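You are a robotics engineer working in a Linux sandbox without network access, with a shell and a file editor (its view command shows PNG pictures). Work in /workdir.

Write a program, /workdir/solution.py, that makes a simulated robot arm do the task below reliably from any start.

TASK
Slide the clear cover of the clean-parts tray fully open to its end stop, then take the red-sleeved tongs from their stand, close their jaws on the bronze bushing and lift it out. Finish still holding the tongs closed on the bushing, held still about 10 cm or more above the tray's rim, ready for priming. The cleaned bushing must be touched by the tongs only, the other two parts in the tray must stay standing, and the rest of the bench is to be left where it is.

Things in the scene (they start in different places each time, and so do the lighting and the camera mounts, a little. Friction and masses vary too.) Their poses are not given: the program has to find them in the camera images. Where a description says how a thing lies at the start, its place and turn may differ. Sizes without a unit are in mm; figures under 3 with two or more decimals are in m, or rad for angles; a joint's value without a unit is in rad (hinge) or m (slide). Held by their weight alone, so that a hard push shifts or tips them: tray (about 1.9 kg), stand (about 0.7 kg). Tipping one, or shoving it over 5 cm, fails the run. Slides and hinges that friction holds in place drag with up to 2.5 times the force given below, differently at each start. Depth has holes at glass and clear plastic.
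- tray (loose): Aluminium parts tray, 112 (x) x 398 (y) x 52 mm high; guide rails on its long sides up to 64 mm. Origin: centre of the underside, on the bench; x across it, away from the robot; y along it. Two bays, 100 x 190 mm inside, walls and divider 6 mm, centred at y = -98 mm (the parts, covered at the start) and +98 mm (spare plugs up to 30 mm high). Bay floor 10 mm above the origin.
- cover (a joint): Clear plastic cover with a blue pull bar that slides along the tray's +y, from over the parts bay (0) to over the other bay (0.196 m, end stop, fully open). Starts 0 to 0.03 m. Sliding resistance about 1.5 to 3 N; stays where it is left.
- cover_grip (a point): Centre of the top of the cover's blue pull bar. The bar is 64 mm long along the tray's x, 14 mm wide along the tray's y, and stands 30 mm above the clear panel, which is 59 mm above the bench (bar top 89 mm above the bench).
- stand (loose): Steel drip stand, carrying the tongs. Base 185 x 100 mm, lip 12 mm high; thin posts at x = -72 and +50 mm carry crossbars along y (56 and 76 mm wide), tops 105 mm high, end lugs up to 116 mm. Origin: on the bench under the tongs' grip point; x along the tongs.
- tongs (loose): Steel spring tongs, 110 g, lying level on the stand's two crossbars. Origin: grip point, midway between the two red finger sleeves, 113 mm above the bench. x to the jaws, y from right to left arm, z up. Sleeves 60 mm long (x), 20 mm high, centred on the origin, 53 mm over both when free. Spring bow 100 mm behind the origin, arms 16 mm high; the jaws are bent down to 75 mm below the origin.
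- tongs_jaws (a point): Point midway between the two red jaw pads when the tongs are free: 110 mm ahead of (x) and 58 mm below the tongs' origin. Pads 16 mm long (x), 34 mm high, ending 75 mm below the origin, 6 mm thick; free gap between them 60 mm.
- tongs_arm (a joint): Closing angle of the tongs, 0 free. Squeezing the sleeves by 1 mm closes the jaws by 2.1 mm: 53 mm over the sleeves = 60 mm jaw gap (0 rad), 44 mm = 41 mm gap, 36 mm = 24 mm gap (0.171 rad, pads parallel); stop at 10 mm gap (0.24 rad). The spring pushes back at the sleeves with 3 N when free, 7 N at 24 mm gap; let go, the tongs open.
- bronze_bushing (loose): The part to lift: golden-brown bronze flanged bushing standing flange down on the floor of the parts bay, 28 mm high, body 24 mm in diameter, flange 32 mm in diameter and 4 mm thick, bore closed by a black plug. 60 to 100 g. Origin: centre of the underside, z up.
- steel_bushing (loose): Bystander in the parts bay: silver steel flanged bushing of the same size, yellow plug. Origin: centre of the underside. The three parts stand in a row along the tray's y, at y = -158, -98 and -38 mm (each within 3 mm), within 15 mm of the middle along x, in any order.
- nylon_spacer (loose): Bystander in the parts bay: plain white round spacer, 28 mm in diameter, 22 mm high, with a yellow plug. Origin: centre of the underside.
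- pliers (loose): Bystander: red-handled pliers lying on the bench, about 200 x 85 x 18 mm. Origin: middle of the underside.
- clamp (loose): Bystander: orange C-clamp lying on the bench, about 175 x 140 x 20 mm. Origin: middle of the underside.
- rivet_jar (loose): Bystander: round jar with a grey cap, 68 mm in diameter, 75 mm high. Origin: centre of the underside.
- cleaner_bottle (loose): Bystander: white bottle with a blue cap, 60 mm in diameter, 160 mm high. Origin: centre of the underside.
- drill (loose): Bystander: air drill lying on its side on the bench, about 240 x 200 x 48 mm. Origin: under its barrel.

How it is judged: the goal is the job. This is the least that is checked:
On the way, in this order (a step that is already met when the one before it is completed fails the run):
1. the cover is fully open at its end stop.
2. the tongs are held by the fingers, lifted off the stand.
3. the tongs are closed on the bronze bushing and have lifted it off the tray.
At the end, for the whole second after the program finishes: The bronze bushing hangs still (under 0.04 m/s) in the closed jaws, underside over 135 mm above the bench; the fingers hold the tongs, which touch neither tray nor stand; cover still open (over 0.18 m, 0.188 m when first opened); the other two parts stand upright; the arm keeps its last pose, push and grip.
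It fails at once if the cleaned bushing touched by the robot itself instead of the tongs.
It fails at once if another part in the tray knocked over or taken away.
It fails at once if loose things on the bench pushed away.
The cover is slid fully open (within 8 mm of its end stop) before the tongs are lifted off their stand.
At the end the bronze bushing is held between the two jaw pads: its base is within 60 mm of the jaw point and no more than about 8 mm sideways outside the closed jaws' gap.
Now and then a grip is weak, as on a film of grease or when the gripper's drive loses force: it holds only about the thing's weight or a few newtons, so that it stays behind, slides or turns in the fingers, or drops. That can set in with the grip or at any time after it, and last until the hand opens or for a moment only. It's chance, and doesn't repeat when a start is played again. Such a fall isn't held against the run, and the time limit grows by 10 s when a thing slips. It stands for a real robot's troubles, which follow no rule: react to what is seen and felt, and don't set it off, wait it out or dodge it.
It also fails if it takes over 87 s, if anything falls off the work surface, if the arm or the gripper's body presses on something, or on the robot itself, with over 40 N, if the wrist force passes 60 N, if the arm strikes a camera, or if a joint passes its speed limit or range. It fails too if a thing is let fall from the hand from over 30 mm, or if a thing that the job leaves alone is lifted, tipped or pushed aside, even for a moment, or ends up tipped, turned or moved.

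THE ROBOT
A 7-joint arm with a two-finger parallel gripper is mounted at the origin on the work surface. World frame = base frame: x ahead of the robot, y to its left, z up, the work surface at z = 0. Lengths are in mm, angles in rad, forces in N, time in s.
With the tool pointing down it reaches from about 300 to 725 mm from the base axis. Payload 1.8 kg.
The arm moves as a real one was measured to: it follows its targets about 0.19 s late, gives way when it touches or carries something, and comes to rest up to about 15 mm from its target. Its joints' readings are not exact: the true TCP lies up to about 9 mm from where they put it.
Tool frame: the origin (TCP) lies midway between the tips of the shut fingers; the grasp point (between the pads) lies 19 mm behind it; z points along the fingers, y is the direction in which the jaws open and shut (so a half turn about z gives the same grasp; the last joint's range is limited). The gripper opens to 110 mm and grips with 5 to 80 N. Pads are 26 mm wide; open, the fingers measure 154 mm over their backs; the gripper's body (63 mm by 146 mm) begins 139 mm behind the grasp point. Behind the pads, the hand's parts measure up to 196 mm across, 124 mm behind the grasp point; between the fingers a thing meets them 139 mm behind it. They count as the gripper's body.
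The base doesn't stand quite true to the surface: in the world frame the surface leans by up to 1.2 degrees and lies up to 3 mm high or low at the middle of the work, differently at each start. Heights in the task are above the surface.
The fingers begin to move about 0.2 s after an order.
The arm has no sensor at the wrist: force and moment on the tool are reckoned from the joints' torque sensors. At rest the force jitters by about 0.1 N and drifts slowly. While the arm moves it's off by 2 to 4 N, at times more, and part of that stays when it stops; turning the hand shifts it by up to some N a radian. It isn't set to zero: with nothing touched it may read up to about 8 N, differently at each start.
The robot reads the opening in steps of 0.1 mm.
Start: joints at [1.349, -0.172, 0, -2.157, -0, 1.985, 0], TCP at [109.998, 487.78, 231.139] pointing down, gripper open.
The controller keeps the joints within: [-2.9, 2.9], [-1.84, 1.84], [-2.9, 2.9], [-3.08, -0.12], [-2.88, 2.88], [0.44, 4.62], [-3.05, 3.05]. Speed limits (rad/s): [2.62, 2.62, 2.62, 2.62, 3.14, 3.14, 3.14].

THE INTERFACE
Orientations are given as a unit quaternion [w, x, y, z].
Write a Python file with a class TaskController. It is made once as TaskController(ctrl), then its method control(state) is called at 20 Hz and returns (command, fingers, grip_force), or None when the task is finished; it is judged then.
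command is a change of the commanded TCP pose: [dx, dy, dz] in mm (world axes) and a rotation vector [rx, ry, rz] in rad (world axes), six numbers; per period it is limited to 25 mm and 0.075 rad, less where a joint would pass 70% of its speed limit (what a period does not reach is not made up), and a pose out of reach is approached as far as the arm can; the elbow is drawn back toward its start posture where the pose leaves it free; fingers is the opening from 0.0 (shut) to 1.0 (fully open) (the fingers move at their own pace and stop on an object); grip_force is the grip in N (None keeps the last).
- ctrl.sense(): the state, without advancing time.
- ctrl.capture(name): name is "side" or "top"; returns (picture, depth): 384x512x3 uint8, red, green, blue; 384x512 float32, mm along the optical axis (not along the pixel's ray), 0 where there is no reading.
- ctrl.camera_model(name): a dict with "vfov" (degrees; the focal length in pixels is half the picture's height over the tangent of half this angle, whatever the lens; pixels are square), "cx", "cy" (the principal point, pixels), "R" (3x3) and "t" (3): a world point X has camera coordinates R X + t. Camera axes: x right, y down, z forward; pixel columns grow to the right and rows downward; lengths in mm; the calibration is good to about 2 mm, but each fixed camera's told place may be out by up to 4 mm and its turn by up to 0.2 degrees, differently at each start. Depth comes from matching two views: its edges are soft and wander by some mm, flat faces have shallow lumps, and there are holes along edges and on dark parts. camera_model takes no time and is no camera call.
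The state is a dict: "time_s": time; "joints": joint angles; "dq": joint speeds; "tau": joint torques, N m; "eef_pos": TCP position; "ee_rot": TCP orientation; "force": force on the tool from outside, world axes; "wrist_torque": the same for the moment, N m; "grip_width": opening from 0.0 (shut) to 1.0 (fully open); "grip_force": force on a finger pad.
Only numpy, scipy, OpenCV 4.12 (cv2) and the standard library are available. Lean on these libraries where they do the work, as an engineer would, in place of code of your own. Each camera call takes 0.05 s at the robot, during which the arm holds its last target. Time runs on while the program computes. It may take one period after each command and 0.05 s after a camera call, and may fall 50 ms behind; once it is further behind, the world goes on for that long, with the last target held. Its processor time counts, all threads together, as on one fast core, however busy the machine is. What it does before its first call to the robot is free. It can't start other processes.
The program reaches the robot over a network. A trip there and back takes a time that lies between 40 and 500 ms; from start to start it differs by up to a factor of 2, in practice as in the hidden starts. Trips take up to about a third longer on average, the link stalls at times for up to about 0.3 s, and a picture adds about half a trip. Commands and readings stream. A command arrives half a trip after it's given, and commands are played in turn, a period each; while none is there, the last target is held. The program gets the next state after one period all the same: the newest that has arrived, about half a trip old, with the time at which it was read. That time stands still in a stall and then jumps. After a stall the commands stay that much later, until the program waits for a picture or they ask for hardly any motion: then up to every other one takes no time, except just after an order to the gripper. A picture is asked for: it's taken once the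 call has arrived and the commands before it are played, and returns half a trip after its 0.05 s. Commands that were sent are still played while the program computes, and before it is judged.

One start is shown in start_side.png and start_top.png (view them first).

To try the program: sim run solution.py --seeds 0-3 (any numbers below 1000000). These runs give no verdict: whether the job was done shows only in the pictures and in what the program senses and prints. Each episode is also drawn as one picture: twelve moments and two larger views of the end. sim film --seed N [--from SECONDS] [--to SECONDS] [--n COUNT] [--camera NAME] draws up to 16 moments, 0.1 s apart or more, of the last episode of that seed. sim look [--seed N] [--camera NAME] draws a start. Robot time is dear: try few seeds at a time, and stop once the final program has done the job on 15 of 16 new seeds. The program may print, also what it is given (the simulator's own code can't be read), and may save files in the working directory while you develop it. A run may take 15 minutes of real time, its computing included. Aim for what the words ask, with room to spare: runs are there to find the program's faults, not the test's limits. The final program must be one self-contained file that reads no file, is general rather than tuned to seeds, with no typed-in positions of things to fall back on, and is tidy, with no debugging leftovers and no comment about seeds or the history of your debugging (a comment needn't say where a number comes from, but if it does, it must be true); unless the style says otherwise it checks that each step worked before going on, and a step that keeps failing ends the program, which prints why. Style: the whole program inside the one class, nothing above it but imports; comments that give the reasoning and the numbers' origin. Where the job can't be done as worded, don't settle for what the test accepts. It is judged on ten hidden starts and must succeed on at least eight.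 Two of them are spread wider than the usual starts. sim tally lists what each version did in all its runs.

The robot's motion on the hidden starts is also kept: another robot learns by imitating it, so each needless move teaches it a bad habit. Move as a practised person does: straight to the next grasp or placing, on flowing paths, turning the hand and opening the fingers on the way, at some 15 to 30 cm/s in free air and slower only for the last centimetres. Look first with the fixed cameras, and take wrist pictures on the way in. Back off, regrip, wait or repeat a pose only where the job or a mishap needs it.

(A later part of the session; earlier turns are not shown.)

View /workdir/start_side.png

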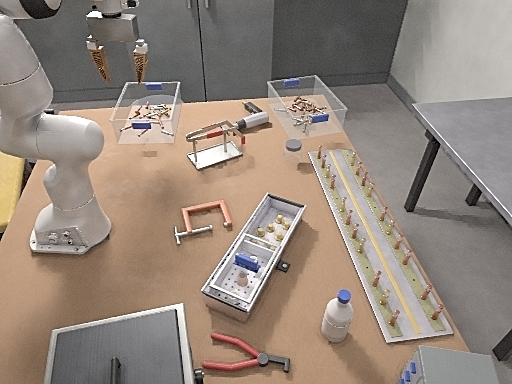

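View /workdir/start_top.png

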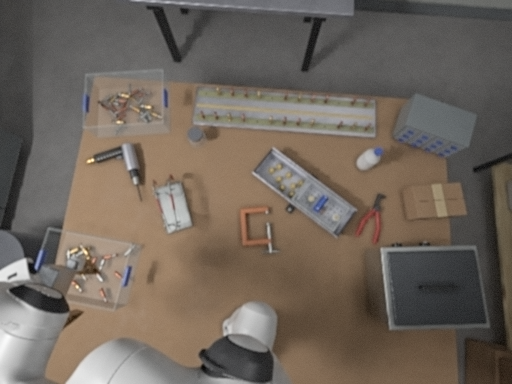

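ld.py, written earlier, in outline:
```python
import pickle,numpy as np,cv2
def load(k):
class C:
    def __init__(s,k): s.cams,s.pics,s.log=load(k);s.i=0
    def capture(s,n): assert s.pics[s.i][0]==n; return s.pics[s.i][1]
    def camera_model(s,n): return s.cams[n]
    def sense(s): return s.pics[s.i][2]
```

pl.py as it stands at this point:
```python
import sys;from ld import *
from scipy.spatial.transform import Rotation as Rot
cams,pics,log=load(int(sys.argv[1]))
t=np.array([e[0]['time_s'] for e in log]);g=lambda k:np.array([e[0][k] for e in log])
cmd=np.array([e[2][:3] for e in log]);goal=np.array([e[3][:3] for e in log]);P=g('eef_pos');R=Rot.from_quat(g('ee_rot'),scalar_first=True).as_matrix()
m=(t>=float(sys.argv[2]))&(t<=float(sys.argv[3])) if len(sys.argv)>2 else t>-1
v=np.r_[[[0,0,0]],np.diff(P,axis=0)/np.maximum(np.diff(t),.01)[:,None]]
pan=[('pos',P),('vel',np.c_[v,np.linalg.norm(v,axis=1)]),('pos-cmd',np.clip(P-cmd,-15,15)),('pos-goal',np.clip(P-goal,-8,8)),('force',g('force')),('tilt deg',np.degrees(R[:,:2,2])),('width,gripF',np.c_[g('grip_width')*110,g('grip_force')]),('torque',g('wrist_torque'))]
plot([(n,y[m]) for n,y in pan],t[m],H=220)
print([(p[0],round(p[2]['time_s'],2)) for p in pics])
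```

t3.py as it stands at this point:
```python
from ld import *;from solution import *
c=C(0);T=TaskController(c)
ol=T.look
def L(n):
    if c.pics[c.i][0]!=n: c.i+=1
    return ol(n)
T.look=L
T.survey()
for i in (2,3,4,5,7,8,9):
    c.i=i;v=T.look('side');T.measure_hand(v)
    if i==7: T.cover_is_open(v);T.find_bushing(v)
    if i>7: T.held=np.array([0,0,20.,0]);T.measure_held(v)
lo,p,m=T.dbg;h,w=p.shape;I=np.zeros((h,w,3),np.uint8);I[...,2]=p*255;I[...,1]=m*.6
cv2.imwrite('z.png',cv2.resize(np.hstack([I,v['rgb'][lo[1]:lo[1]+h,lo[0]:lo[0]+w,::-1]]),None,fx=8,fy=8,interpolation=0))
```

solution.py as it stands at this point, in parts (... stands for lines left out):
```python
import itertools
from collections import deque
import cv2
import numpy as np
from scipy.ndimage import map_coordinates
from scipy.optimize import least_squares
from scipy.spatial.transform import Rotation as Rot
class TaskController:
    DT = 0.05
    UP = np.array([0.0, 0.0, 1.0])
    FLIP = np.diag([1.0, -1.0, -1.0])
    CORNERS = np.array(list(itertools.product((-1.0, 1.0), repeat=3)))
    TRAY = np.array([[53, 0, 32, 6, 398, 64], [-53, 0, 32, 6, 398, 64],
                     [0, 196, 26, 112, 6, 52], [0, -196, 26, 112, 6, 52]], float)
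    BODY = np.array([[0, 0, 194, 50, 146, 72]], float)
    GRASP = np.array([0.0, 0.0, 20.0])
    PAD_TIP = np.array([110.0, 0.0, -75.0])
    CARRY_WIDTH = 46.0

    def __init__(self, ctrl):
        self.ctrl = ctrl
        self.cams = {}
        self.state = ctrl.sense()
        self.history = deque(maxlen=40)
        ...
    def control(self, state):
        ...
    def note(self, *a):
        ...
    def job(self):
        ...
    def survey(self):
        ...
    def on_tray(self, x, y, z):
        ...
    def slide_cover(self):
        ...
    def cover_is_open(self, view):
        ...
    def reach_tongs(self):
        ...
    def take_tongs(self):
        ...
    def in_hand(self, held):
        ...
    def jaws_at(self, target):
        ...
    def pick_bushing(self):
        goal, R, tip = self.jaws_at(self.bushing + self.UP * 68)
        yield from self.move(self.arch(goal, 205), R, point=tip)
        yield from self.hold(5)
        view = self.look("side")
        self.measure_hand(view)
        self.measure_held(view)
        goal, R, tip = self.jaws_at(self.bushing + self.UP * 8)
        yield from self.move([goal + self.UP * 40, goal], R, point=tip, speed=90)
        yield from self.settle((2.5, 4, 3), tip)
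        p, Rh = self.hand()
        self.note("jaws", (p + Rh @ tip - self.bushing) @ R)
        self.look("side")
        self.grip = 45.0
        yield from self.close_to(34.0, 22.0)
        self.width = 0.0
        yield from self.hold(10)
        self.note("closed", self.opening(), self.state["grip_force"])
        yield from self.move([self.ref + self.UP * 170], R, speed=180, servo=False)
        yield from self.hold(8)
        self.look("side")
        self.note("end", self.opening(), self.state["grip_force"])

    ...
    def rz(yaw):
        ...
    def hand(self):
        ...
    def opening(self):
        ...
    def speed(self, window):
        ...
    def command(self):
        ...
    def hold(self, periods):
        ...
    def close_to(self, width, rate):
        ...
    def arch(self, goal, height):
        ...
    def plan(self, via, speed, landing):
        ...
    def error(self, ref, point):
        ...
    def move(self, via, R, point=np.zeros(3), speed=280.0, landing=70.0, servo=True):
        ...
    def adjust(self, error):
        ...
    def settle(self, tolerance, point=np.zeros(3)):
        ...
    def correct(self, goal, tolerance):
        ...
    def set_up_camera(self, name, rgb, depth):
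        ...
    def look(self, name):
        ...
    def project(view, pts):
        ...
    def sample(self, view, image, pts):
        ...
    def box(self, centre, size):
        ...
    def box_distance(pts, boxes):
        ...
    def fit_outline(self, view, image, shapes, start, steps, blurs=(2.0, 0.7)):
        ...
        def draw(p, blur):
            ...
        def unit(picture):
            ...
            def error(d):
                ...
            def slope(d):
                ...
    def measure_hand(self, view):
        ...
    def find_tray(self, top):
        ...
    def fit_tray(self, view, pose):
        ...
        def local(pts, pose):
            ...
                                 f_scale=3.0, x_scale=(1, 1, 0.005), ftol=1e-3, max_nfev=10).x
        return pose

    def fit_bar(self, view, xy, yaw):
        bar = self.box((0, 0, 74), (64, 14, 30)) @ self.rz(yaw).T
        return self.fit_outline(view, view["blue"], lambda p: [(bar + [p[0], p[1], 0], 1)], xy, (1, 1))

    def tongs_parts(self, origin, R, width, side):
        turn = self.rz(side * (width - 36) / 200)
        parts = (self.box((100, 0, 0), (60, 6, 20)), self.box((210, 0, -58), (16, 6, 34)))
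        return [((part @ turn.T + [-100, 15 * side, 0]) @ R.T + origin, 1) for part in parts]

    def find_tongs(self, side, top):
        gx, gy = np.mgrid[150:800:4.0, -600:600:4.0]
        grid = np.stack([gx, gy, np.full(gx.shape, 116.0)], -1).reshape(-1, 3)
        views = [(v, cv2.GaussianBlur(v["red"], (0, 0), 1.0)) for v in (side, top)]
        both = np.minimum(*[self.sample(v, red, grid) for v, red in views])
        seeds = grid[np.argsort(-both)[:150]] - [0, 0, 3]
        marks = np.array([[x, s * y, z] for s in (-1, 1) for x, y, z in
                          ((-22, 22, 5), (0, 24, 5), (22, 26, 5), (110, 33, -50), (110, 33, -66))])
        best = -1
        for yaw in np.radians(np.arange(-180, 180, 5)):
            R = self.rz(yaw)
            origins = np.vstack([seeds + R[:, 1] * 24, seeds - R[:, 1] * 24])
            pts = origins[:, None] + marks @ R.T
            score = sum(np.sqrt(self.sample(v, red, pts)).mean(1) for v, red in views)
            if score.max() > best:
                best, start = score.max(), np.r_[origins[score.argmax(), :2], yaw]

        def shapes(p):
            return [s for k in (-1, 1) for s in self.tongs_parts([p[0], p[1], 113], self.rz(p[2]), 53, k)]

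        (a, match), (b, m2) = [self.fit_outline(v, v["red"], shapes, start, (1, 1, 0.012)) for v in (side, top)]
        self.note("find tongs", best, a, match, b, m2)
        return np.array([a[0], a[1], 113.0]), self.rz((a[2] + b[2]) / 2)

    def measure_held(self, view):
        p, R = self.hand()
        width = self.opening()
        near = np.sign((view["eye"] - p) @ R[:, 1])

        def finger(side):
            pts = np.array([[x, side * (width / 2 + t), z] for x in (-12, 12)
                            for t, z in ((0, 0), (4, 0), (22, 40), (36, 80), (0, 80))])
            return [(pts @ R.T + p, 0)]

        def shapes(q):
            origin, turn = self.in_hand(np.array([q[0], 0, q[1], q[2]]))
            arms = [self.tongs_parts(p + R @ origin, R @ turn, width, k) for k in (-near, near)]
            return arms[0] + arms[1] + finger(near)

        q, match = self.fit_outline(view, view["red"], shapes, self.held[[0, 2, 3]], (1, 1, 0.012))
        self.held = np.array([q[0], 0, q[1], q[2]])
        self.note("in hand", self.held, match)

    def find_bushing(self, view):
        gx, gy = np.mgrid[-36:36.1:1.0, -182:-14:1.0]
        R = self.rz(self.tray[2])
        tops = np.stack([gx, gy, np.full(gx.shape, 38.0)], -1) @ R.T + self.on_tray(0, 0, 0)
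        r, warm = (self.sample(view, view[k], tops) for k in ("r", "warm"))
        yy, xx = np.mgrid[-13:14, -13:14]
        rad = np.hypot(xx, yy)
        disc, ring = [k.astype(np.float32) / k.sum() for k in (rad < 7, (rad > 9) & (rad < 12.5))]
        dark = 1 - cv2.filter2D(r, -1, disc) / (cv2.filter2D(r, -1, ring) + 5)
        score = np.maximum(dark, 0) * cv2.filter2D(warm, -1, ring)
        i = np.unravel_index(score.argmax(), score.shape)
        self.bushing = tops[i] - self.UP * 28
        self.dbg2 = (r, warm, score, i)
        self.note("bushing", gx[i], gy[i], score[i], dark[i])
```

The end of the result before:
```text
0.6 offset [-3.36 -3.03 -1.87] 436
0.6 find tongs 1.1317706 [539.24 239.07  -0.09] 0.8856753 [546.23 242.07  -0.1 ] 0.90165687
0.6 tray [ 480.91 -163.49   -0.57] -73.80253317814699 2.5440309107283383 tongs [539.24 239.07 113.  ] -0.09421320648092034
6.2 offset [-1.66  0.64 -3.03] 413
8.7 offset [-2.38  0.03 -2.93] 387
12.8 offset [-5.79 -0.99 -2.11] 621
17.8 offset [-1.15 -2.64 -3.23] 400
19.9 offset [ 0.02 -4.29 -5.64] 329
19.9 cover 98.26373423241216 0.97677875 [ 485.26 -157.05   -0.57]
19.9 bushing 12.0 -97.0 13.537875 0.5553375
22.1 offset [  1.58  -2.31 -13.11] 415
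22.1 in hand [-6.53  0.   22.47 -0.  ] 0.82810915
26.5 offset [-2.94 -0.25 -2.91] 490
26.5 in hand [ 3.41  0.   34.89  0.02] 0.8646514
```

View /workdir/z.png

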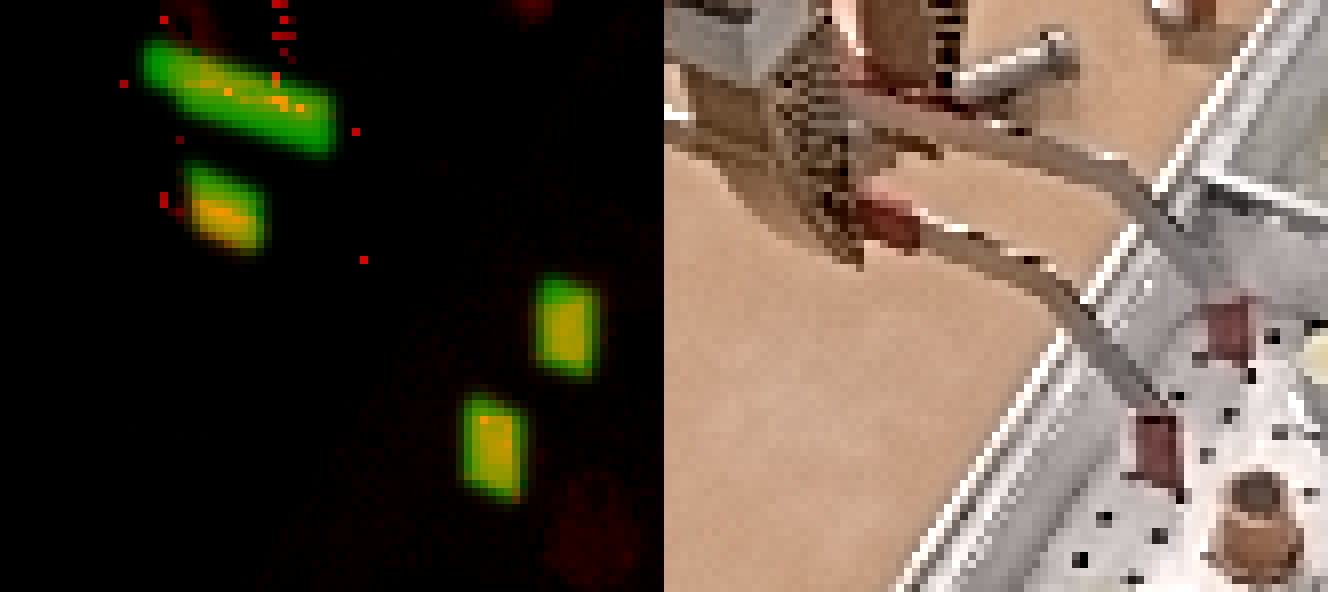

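```bash
cd /workdir; cat > t4.py <<'E'
import sys
from ld import *;from solution import *
c=C(int(sys.argv[1]));T=TaskController(c)
ol=T.look
def L(n):
    if c.pics[c.i][0]!=n: c.i+=1
    return ol(n)
T.look=L
T.survey();out=[]
for i in map(int,sys.argv[2:]):
    c.i=i;v=T.look('side');T.measure_hand(v);p,R=T.hand()
    P=(v['pts'][v['seen']]-p)@R;Cc=v['rgb'][v['seen']][:,::-1]
    s=(abs(P[:,0])<135)&(abs(P[:,1])<60)&(P[:,2]<60)&(P[:,2]>-60);col=[]
    w=min(53,T.opening());sh=[q for k in (-1,1) for q,_ in T.tongs_parts(np.array([0,0,20.]),np.eye(3),w,k)]
    for a,b in ((0,2),(0,1)):
        I=np.full((450,950,3),200,np.uint8);k=3.5;f=lambda x,y:(int(475+x*k),int(225-y*k))
        for g in range(-200,300,10): cv2.line(I,f(g,-300),f(g,400),(180,180,180) if g%50 else (0,160,0));cv2.line(I,f(-300,g),f(300,g),(180,180,180) if g%50 else (0,160,0))
        for q,cc in zip(P[s],Cc[s]): cv2.circle(I,f(q[a],q[b]),2,tuple(map(int,cc*.8)),-1)
        for q in sh: cv2.polylines(I,[cv2.convexHull(np.array([f(z[a],z[b]) for z in q]))],True,(255,0,0))
        col.append(I)
    u=T.project(v,p);lo=(u-[47,35]).astype(int);I=cv2.resize(v['rgb'][lo[1]:lo[1]+80,lo[0]:lo[0]+95,::-1],None,fx=10,fy=10,interpolation=cv2.INTER_CUBIC)
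    for q in sh+[T.box((0,k*(T.opening()/2+1),19),(26,2,38)) for k in (-1,1)]: cv2.polylines(I,[cv2.convexHull(((T.project(v,q@R.T+p)-lo+.5)*10).astype(np.int32))],True,(255,0,0))
    out.append(np.vstack(col+[I]))
cv2.imwrite('z.png',np.hstack(out))
E
python3 t4.py 0 7 9
```

View /workdir/z.png

```text
0.6 offset [-3.36 -3.03 -1.87] 436
0.6 find tongs 1.1317706 [539.24 239.07  -0.09] 0.8856753 [546.23 242.07  -0.1 ] 0.90165687
0.6 tray [ 480.91 -163.49   -0.57] -73.80253317814699 2.5440309107283383 tongs [539.24 239.07 113.  ] -0.09421320648092034
19.9 offset [ 0.01 -4.31 -5.64] 330
26.5 offset [-2.8  -0.23 -2.72] 490
```

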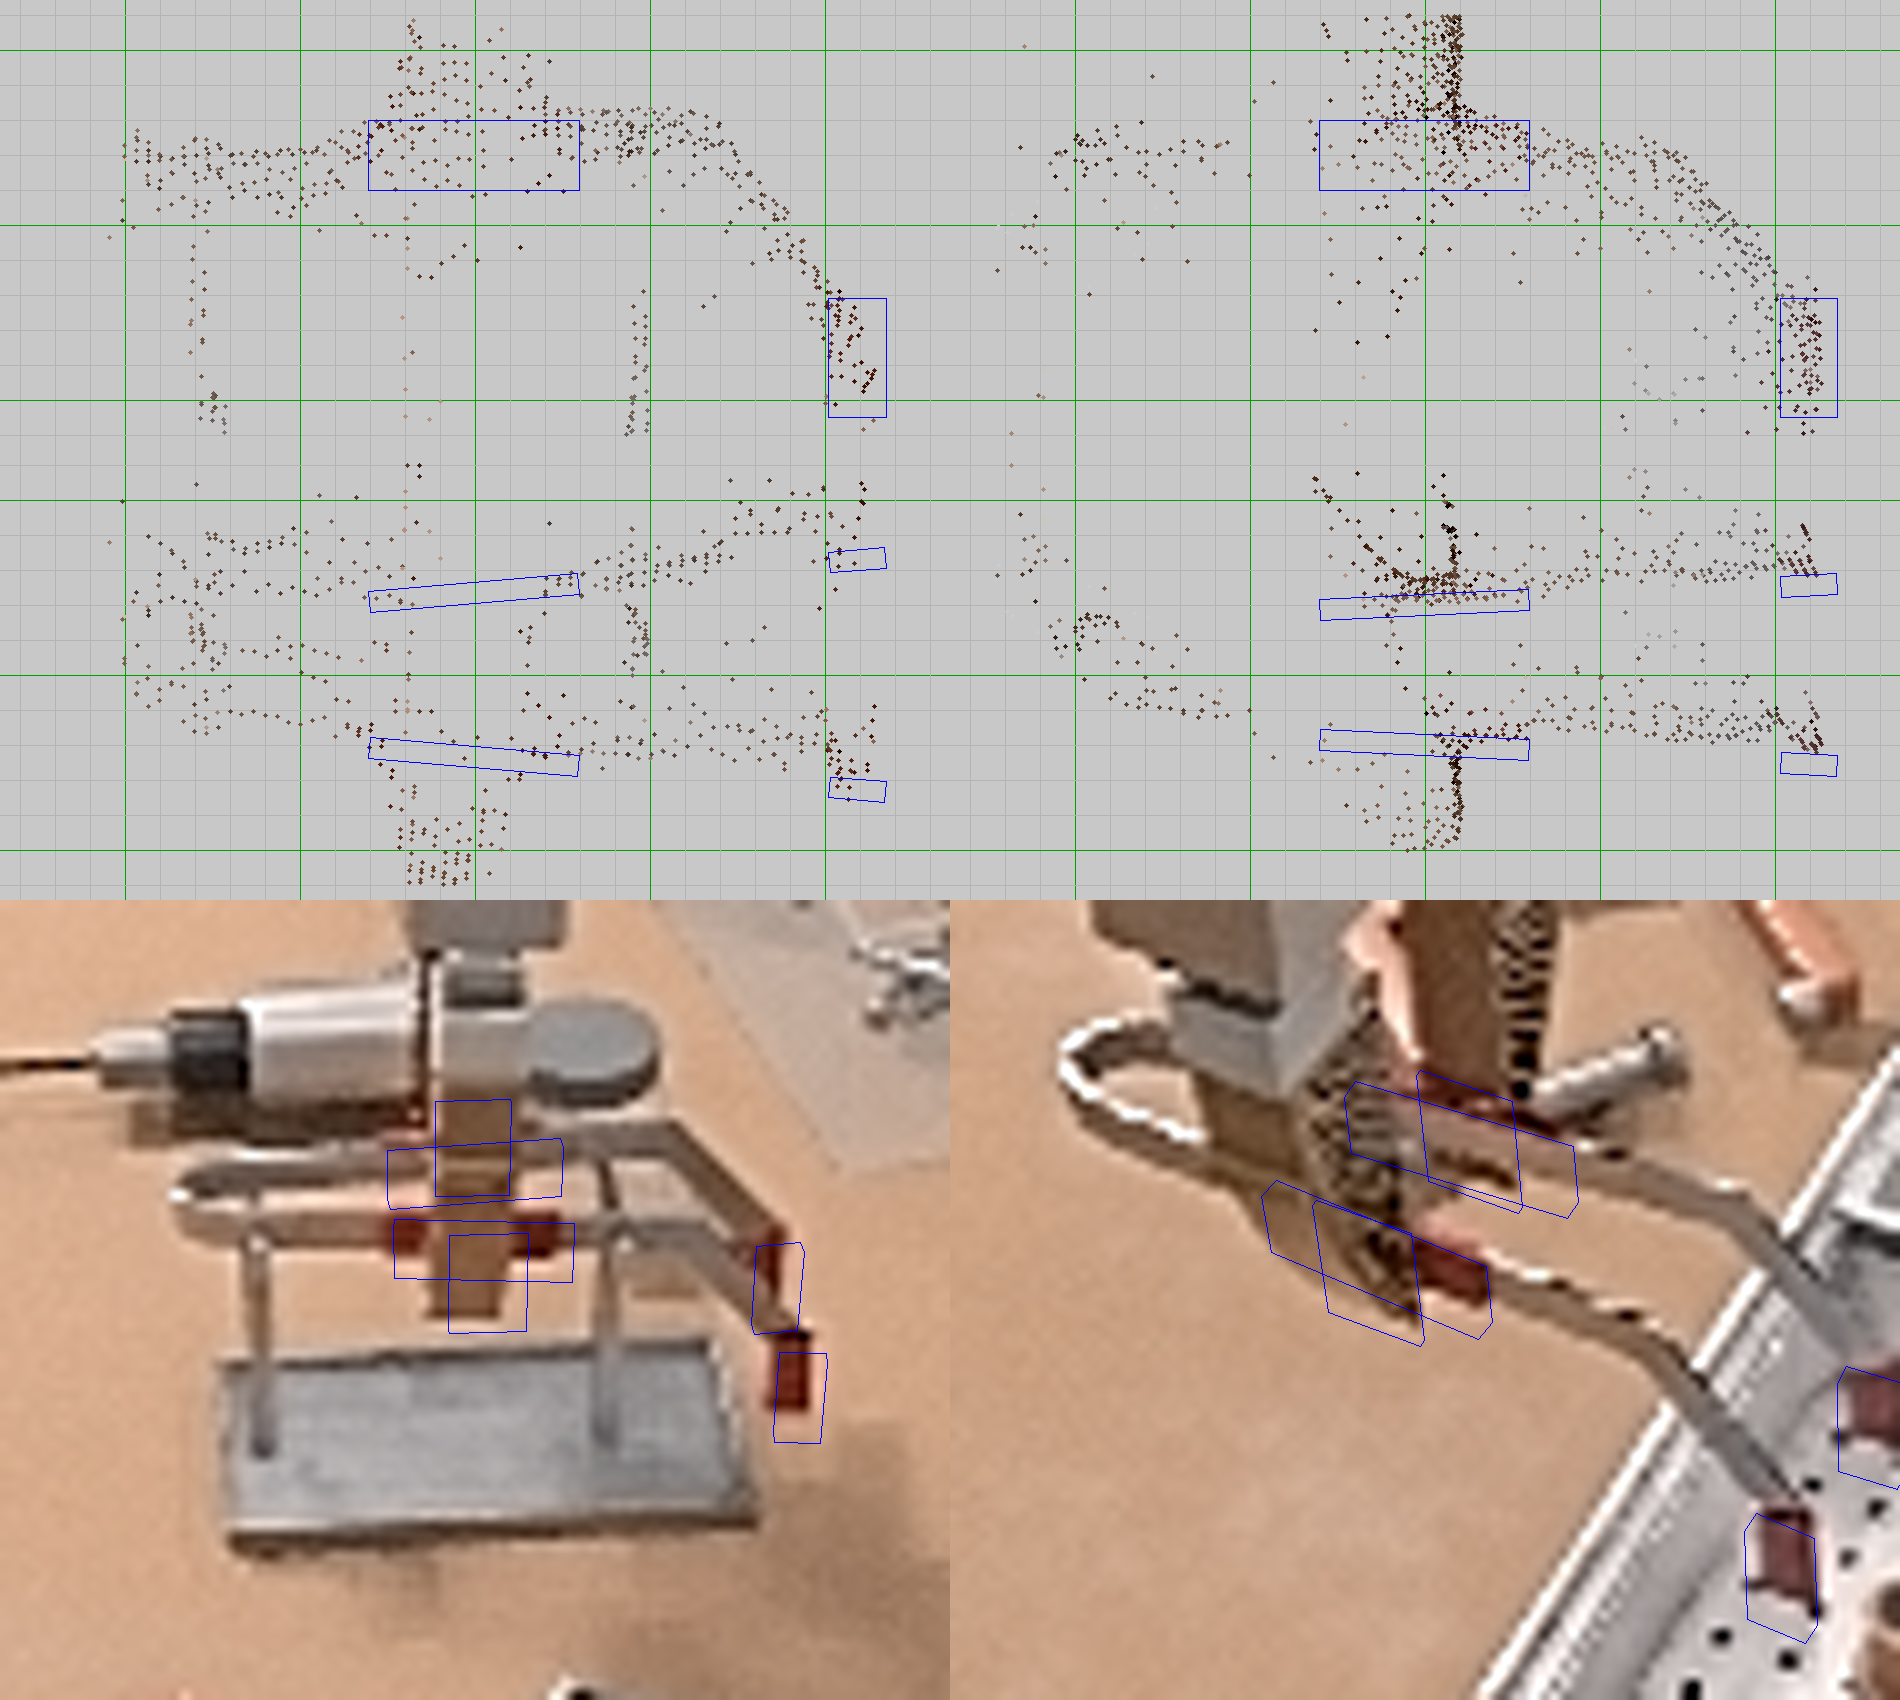

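```bash
cd /workdir; python3 - <<'E'
s=open('solution.py').read()
a=s.index('    def tongs_parts'); b=s.index('    def find_tongs')
s=s[:a]+'''    def tongs_shapes(self, view, origin, R, width):
        near = 1 if (view["eye"] - origin) @ R[:, 1] > 0 else -1
        sleeve = self.box((100, 1, 0), (60, 4, 20)), 1
        arm = self.box((85, -1.5, 0), (170, 3, 16)), 0
        neck = np.array([[x, y, z] for y in (-3, 0) for x, z in ((170, 8), (162, -8), (207, -38), (200, -48))]), 0
        pad = self.box((210, 0, -58), (16, 6, 34)), 1
        shapes = []
        for side, parts in ((-near, (sleeve, arm, neck, pad)), (near, (arm, neck, sleeve, pad))):
            turn = self.rz(side * (width - 36) / 200)
            shapes += [(((pts * [1, side, 1]) @ turn.T + [-100, 15 * side, 0]) @ R.T + origin, ink)
                       for pts, ink in parts]
        return shapes

'''+s[b:]
s=s.replace('''        def shapes(p):
            return [s for k in (-1, 1) for s in self.tongs_parts([p[0], p[1], 113], self.rz(p[2]), 53, k)]

        (a, match), (b, m2) = [self.fit_outline(v, v["red"], shapes, start, (1, 1, 0.012)) for v in (side, top)]
''','''        def fit(view):
            def shapes(p):
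                return self.tongs_shapes(view, np.array([p[0], p[1], 113]), self.rz(p[2]), 53)
            return self.fit_outline(view, view["red"], shapes, start, (1, 1, 0.012))

        (a, match), (b, m2) = fit(side), fit(top)
''')
a=s.index('        def shapes(q):'); b=s.index('    def find_bushing')
s=s[:a]+'''        def fit(free):
            def shapes(q):
                held = self.held.copy()
                held[free] = q
                origin, turn = self.in_hand(held)
                return self.tongs_shapes(view, p + R @ origin, R @ turn, width) + finger(near)
            self.held[free], match = self.fit_outline(view, view["red"], shapes, self.held[free],
                                                      np.array([1, 1, 1, 0.012])[free])
            self.note("in hand", self.held, match)

        fit([0, 1])
        self.held[1] = np.clip(0.7 * self.held[1], -5, 5)
        fit([0, 2, 3])

'''+s[b:]
s=s.replace('CARRY_WIDTH = 46.0','CARRY_WIDTH = 47.5').replace('self.bushing + self.UP * 8)','self.bushing + self.UP * 11)')
open('solution.py','w').write(s)
E
sed -i 's/np.array(\[0,0,20.,0\])/np.array([0,0,24.,0])/' t3.py; python3 t3.py; cat > run.sh <<'E'
cd /workdir; cat solution.py tail.py > dev.py; sim run dev.py --seeds $1
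E
bash run.sh 1-3
```

```text
0.6 offset [-3.36 -3.03 -1.87] 436
0.6 find tongs 1.1317706 [539.18 237.98  -0.09] 0.9491679 [545.71 241.85  -0.09] 0.76966345
0.6 tray [ 480.91 -163.49   -0.57] -73.80253317814699 2.5440309107283383 tongs [539.18 237.98 113.  ] -0.08630158106577071
6.2 offset [-1.66  0.64 -3.03] 413
8.7 offset [-2.38  0.03 -2.93] 387
12.8 offset [-5.79 -0.99 -2.11] 621
17.8 offset [-1.15 -2.64 -3.23] 400
19.9 offset [ 0.02 -4.29 -5.64] 329
19.9 cover 98.26373423241216 0.97677875 [ 485.26 -157.05   -0.57]
19.9 bushing 12.0 -97.0 13.537875 0.5553375
22.1 offset [  1.58  -2.31 -13.11] 415
22.1 in hand [-6.83  2.01 24.    0.  ] 0.87072796
22.1 in hand [-6.26  1.41 24.71  0.02] 0.87627566
26.5 offset [-2.94 -0.25 -2.91] 490
26.5 in hand [-0.26  4.84 24.    0.  ] 0.89061356
26.5 in hand [ 0.02  3.39 25.26 -0.01] 0.8887691
seed 1: ran (24.05 s, 0.17 s of it while the program computed)
  peaks (forces smoothed over 0.04 s; joint_speed as a share of its limit): {'wrist_N': 6.92, 'joint_speed': 0.26}
  printed:
    /workdir/logs/r002.pkl
    0.6 offset [-2.66 -0.5  -5.95] 452
    0.6 find tongs 1.2375889 [509.31 365.75  -0.33] 0.95323706 [503.52 369.49  -0.3 ] 0.8246343
    0.6 tray [ 573.64 -109.39   -0.33] -89.93290447154479 1.845913732784922 tongs [509.31 365.75 113.  ] -0.31455210982690557
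    5.8 offset [ 2.1   1.84 -5.93] 594
    5.8 bar 12.32 [ 5.31  2.76 -0.74]
    8.4 stop -1.5063485344132366 17.402486687089716
    11.8 offset [-2.48 -2.25 -8.66] 361
    11.8 cover 98.26636875928811 0.98197967 [ 573.74 -109.62   -0.33]
    11.8 bushing -1.0 -96.0 11.139402 0.5265001
    11.8 tongs err [-0.95 -4.08 -1.76]
    13.8 held [-3.08  0.   18.36  0.  ] [-3.08  0.33 18.36] 49.072941176470586 3.826738048147149
    17.6 offset [-1.88  1.76 -5.38] 374
    17.6 in hand [-2.46  1.28 18.36  0.  ] 0.91072065
    17.6 in hand [-1.49  0.9  20.01  0.02] 0.9141763
    19.0 jaws [-1.08  2.1   8.67]
    20.5 closed 33.33647058823529 44.98991775994
    22.6 end 33.33647058823529 44.98969330195905
seed 2: ran (25.43 s, 0.15 s of it while the program computed)
  peaks (forces smoothed over 0.04 s; joint_speed as a share of its limit): {'wrist_N': 7.36, 'joint_speed': 0.3}
  printed:
    /workdir/logs/r001.pkl
    0.6 offset [ 1.06 10.66 -6.23] 452
    0.6 find tongs 1.0726464 [506.4  229.68  -0.28] 0.9645286 [504.67 218.84  -0.26] 0.74976766
    0.6 tray [ 610.56 -172.63    0.07] -82.0704616161662 3.123151332261344 tongs [506.4  229.68 113.  ] -0.267380236590243
    6.1 offset [ 4.95  9.64 -7.04] 489
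    6.2 bar 12.52705882352941 [ 6.43  0.44 -1.6 ]
    8.6 stop -0.23018486548457057 23.16880451248137
    11.9 offset [ 2.4   7.89 -5.96] 387
    11.9 cover 101.34220610494113 0.9731535 [ 611.12 -170.03    0.07]
    11.9 bushing -15.0 -101.0 8.603825 0.47161686
    11.9 tongs err [ 1.27 -0.82  2.07]
    12.7 held [-2.19  0.   18.02  0.  ] [-2.19  1.33 18.02] 48.762352941176474 3.8366993007366545
    16.4 offset [ 4.13  6.53 -7.29] 512
    16.4 in hand [-0.37  5.17 18.02  0.  ] 0.8498002
    16.4 in hand [-1.47  3.62 19.86 -0.02] 0.8525779
    20.2 jaws [-2.05  0.41 12.58]
    21.9 closed 33.33647058823529 45.00000297306542
    24.0 end 33.33647058823529 44.99995276099071
seed 3: ran (26.79 s, 0.17 s of it while the program computed)
  peaks (forces smoothed over 0.04 s; joint_speed as a share of its limit): {'wrist_N': 8.45, 'joint_speed': 0.3}
  printed:
    /workdir/logs/r003.pkl
    0.5 offset [-0.97  1.24 -9.92] 469
    0.5 find tongs 1.1592007 [526.84 309.31  -0.42] 0.95232487 [525.48 306.71  -0.38] 0.6532732
    0.5 tray [ 602.95 -229.44   -0.19] -84.36968788897954 1.2840998560936185 tongs [526.84 309.31 113.  ] -0.39139130588751037
    5.9 offset [ 0.16  5.49 -5.98] 481
    6.0 bar 12.009411764705883 [2.8  4.33 3.81]
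    8.8 stop -1.390433371798251 17.906493838504833
    12.5 offset [-0.36 -0.92 -7.53] 438
    12.5 cover 97.58974410220088 0.97849685 [ 602.94 -228.89   -0.19]
    12.5 bushing -8.0 -161.0 11.461741 0.5744048
    12.5 tongs err [ 6.17 -5.62 -0.81]
    14.0 held [-1.87  0.   21.69  0.  ] [-1.87  1.5  21.69] 48.244705882352946 4.135390884750905
    18.2 offset [ 2.03  2.9  -5.76] 484
    18.2 in hand [-1.97  4.06 21.69  0.  ] 0.8750958
    18.2 in hand [-1.35  2.84 24.21  0.02] 0.8797385
    21.9 jaws [ 2.68 -0.89 11.67]
    23.4 closed 33.23294117647058 44.997888833418074
    25.4 end 33.23294117647058 44.998151153181425
seed 1 drawn, picture: /workdir/pics/film_6_1.png
seed 2 drawn, picture: /workdir/pics/film_6_2.png
seed 3 drawn, picture: /workdir/pics/film_6_3.png
3 run
```

View /workdir/pics/film_6_3.png

```bash
cd /workdir; python3 pl.py 3; cat > sh2.py <<'E'
import sys;from ld import *
from scipy.spatial.transform import Rotation as Rot
rows=[]
for k in sys.argv[1].split(','):
    cams,pics,log=load(int(k));out=[]
    for i in map(int,sys.argv[2:]):
        n,(im,d),st,_=pics[i];m=cams[n];R=Rot.from_quat(st['ee_rot'],scalar_first=True).as_matrix()
        q=m['R']@(st['eef_pos']+R@[50,0,10])+m['t'];u=(q[:2]/q[2]*192/np.tan(np.radians(m['vfov'])/2)+[m['cx'],m['cy']]).astype(int)
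        I=cv2.resize(cv2.getRectSubPix(np.ascontiguousarray(im[...,::-1]),(95,95),tuple(map(float,u))),None,fx=5,fy=5,interpolation=cv2.INTER_CUBIC);cv2.putText(I,'%s:%d %.1f'%(k,i,st['time_s']),(5,20),0,.7,(0,255,255),2);out.append(I)
    rows.append(np.hstack(out))
cv2.imwrite('z2.png',np.vstack(rows))
E
python3 sh2.py 1,2,3 3 4 5 6
```

View /workdir/z.png

View /workdir/z2.png

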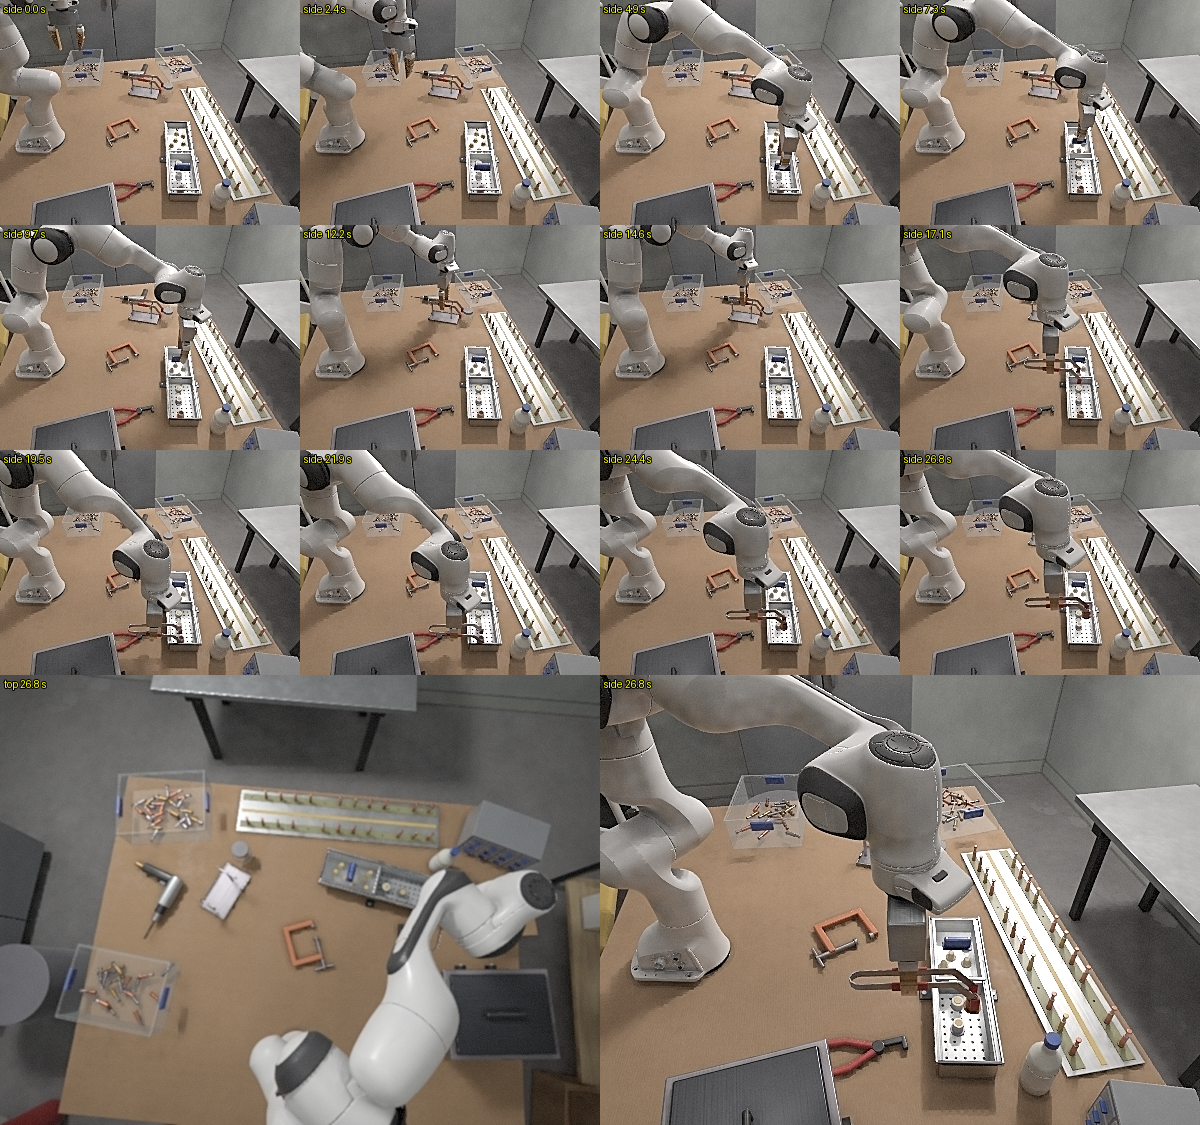

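```text
[('side', 0.19), ('top', 0.46), ('side', 5.92), ('side', 12.48), ('side', 18.18), ('side', 22.22), ('side', 25.41)]
```

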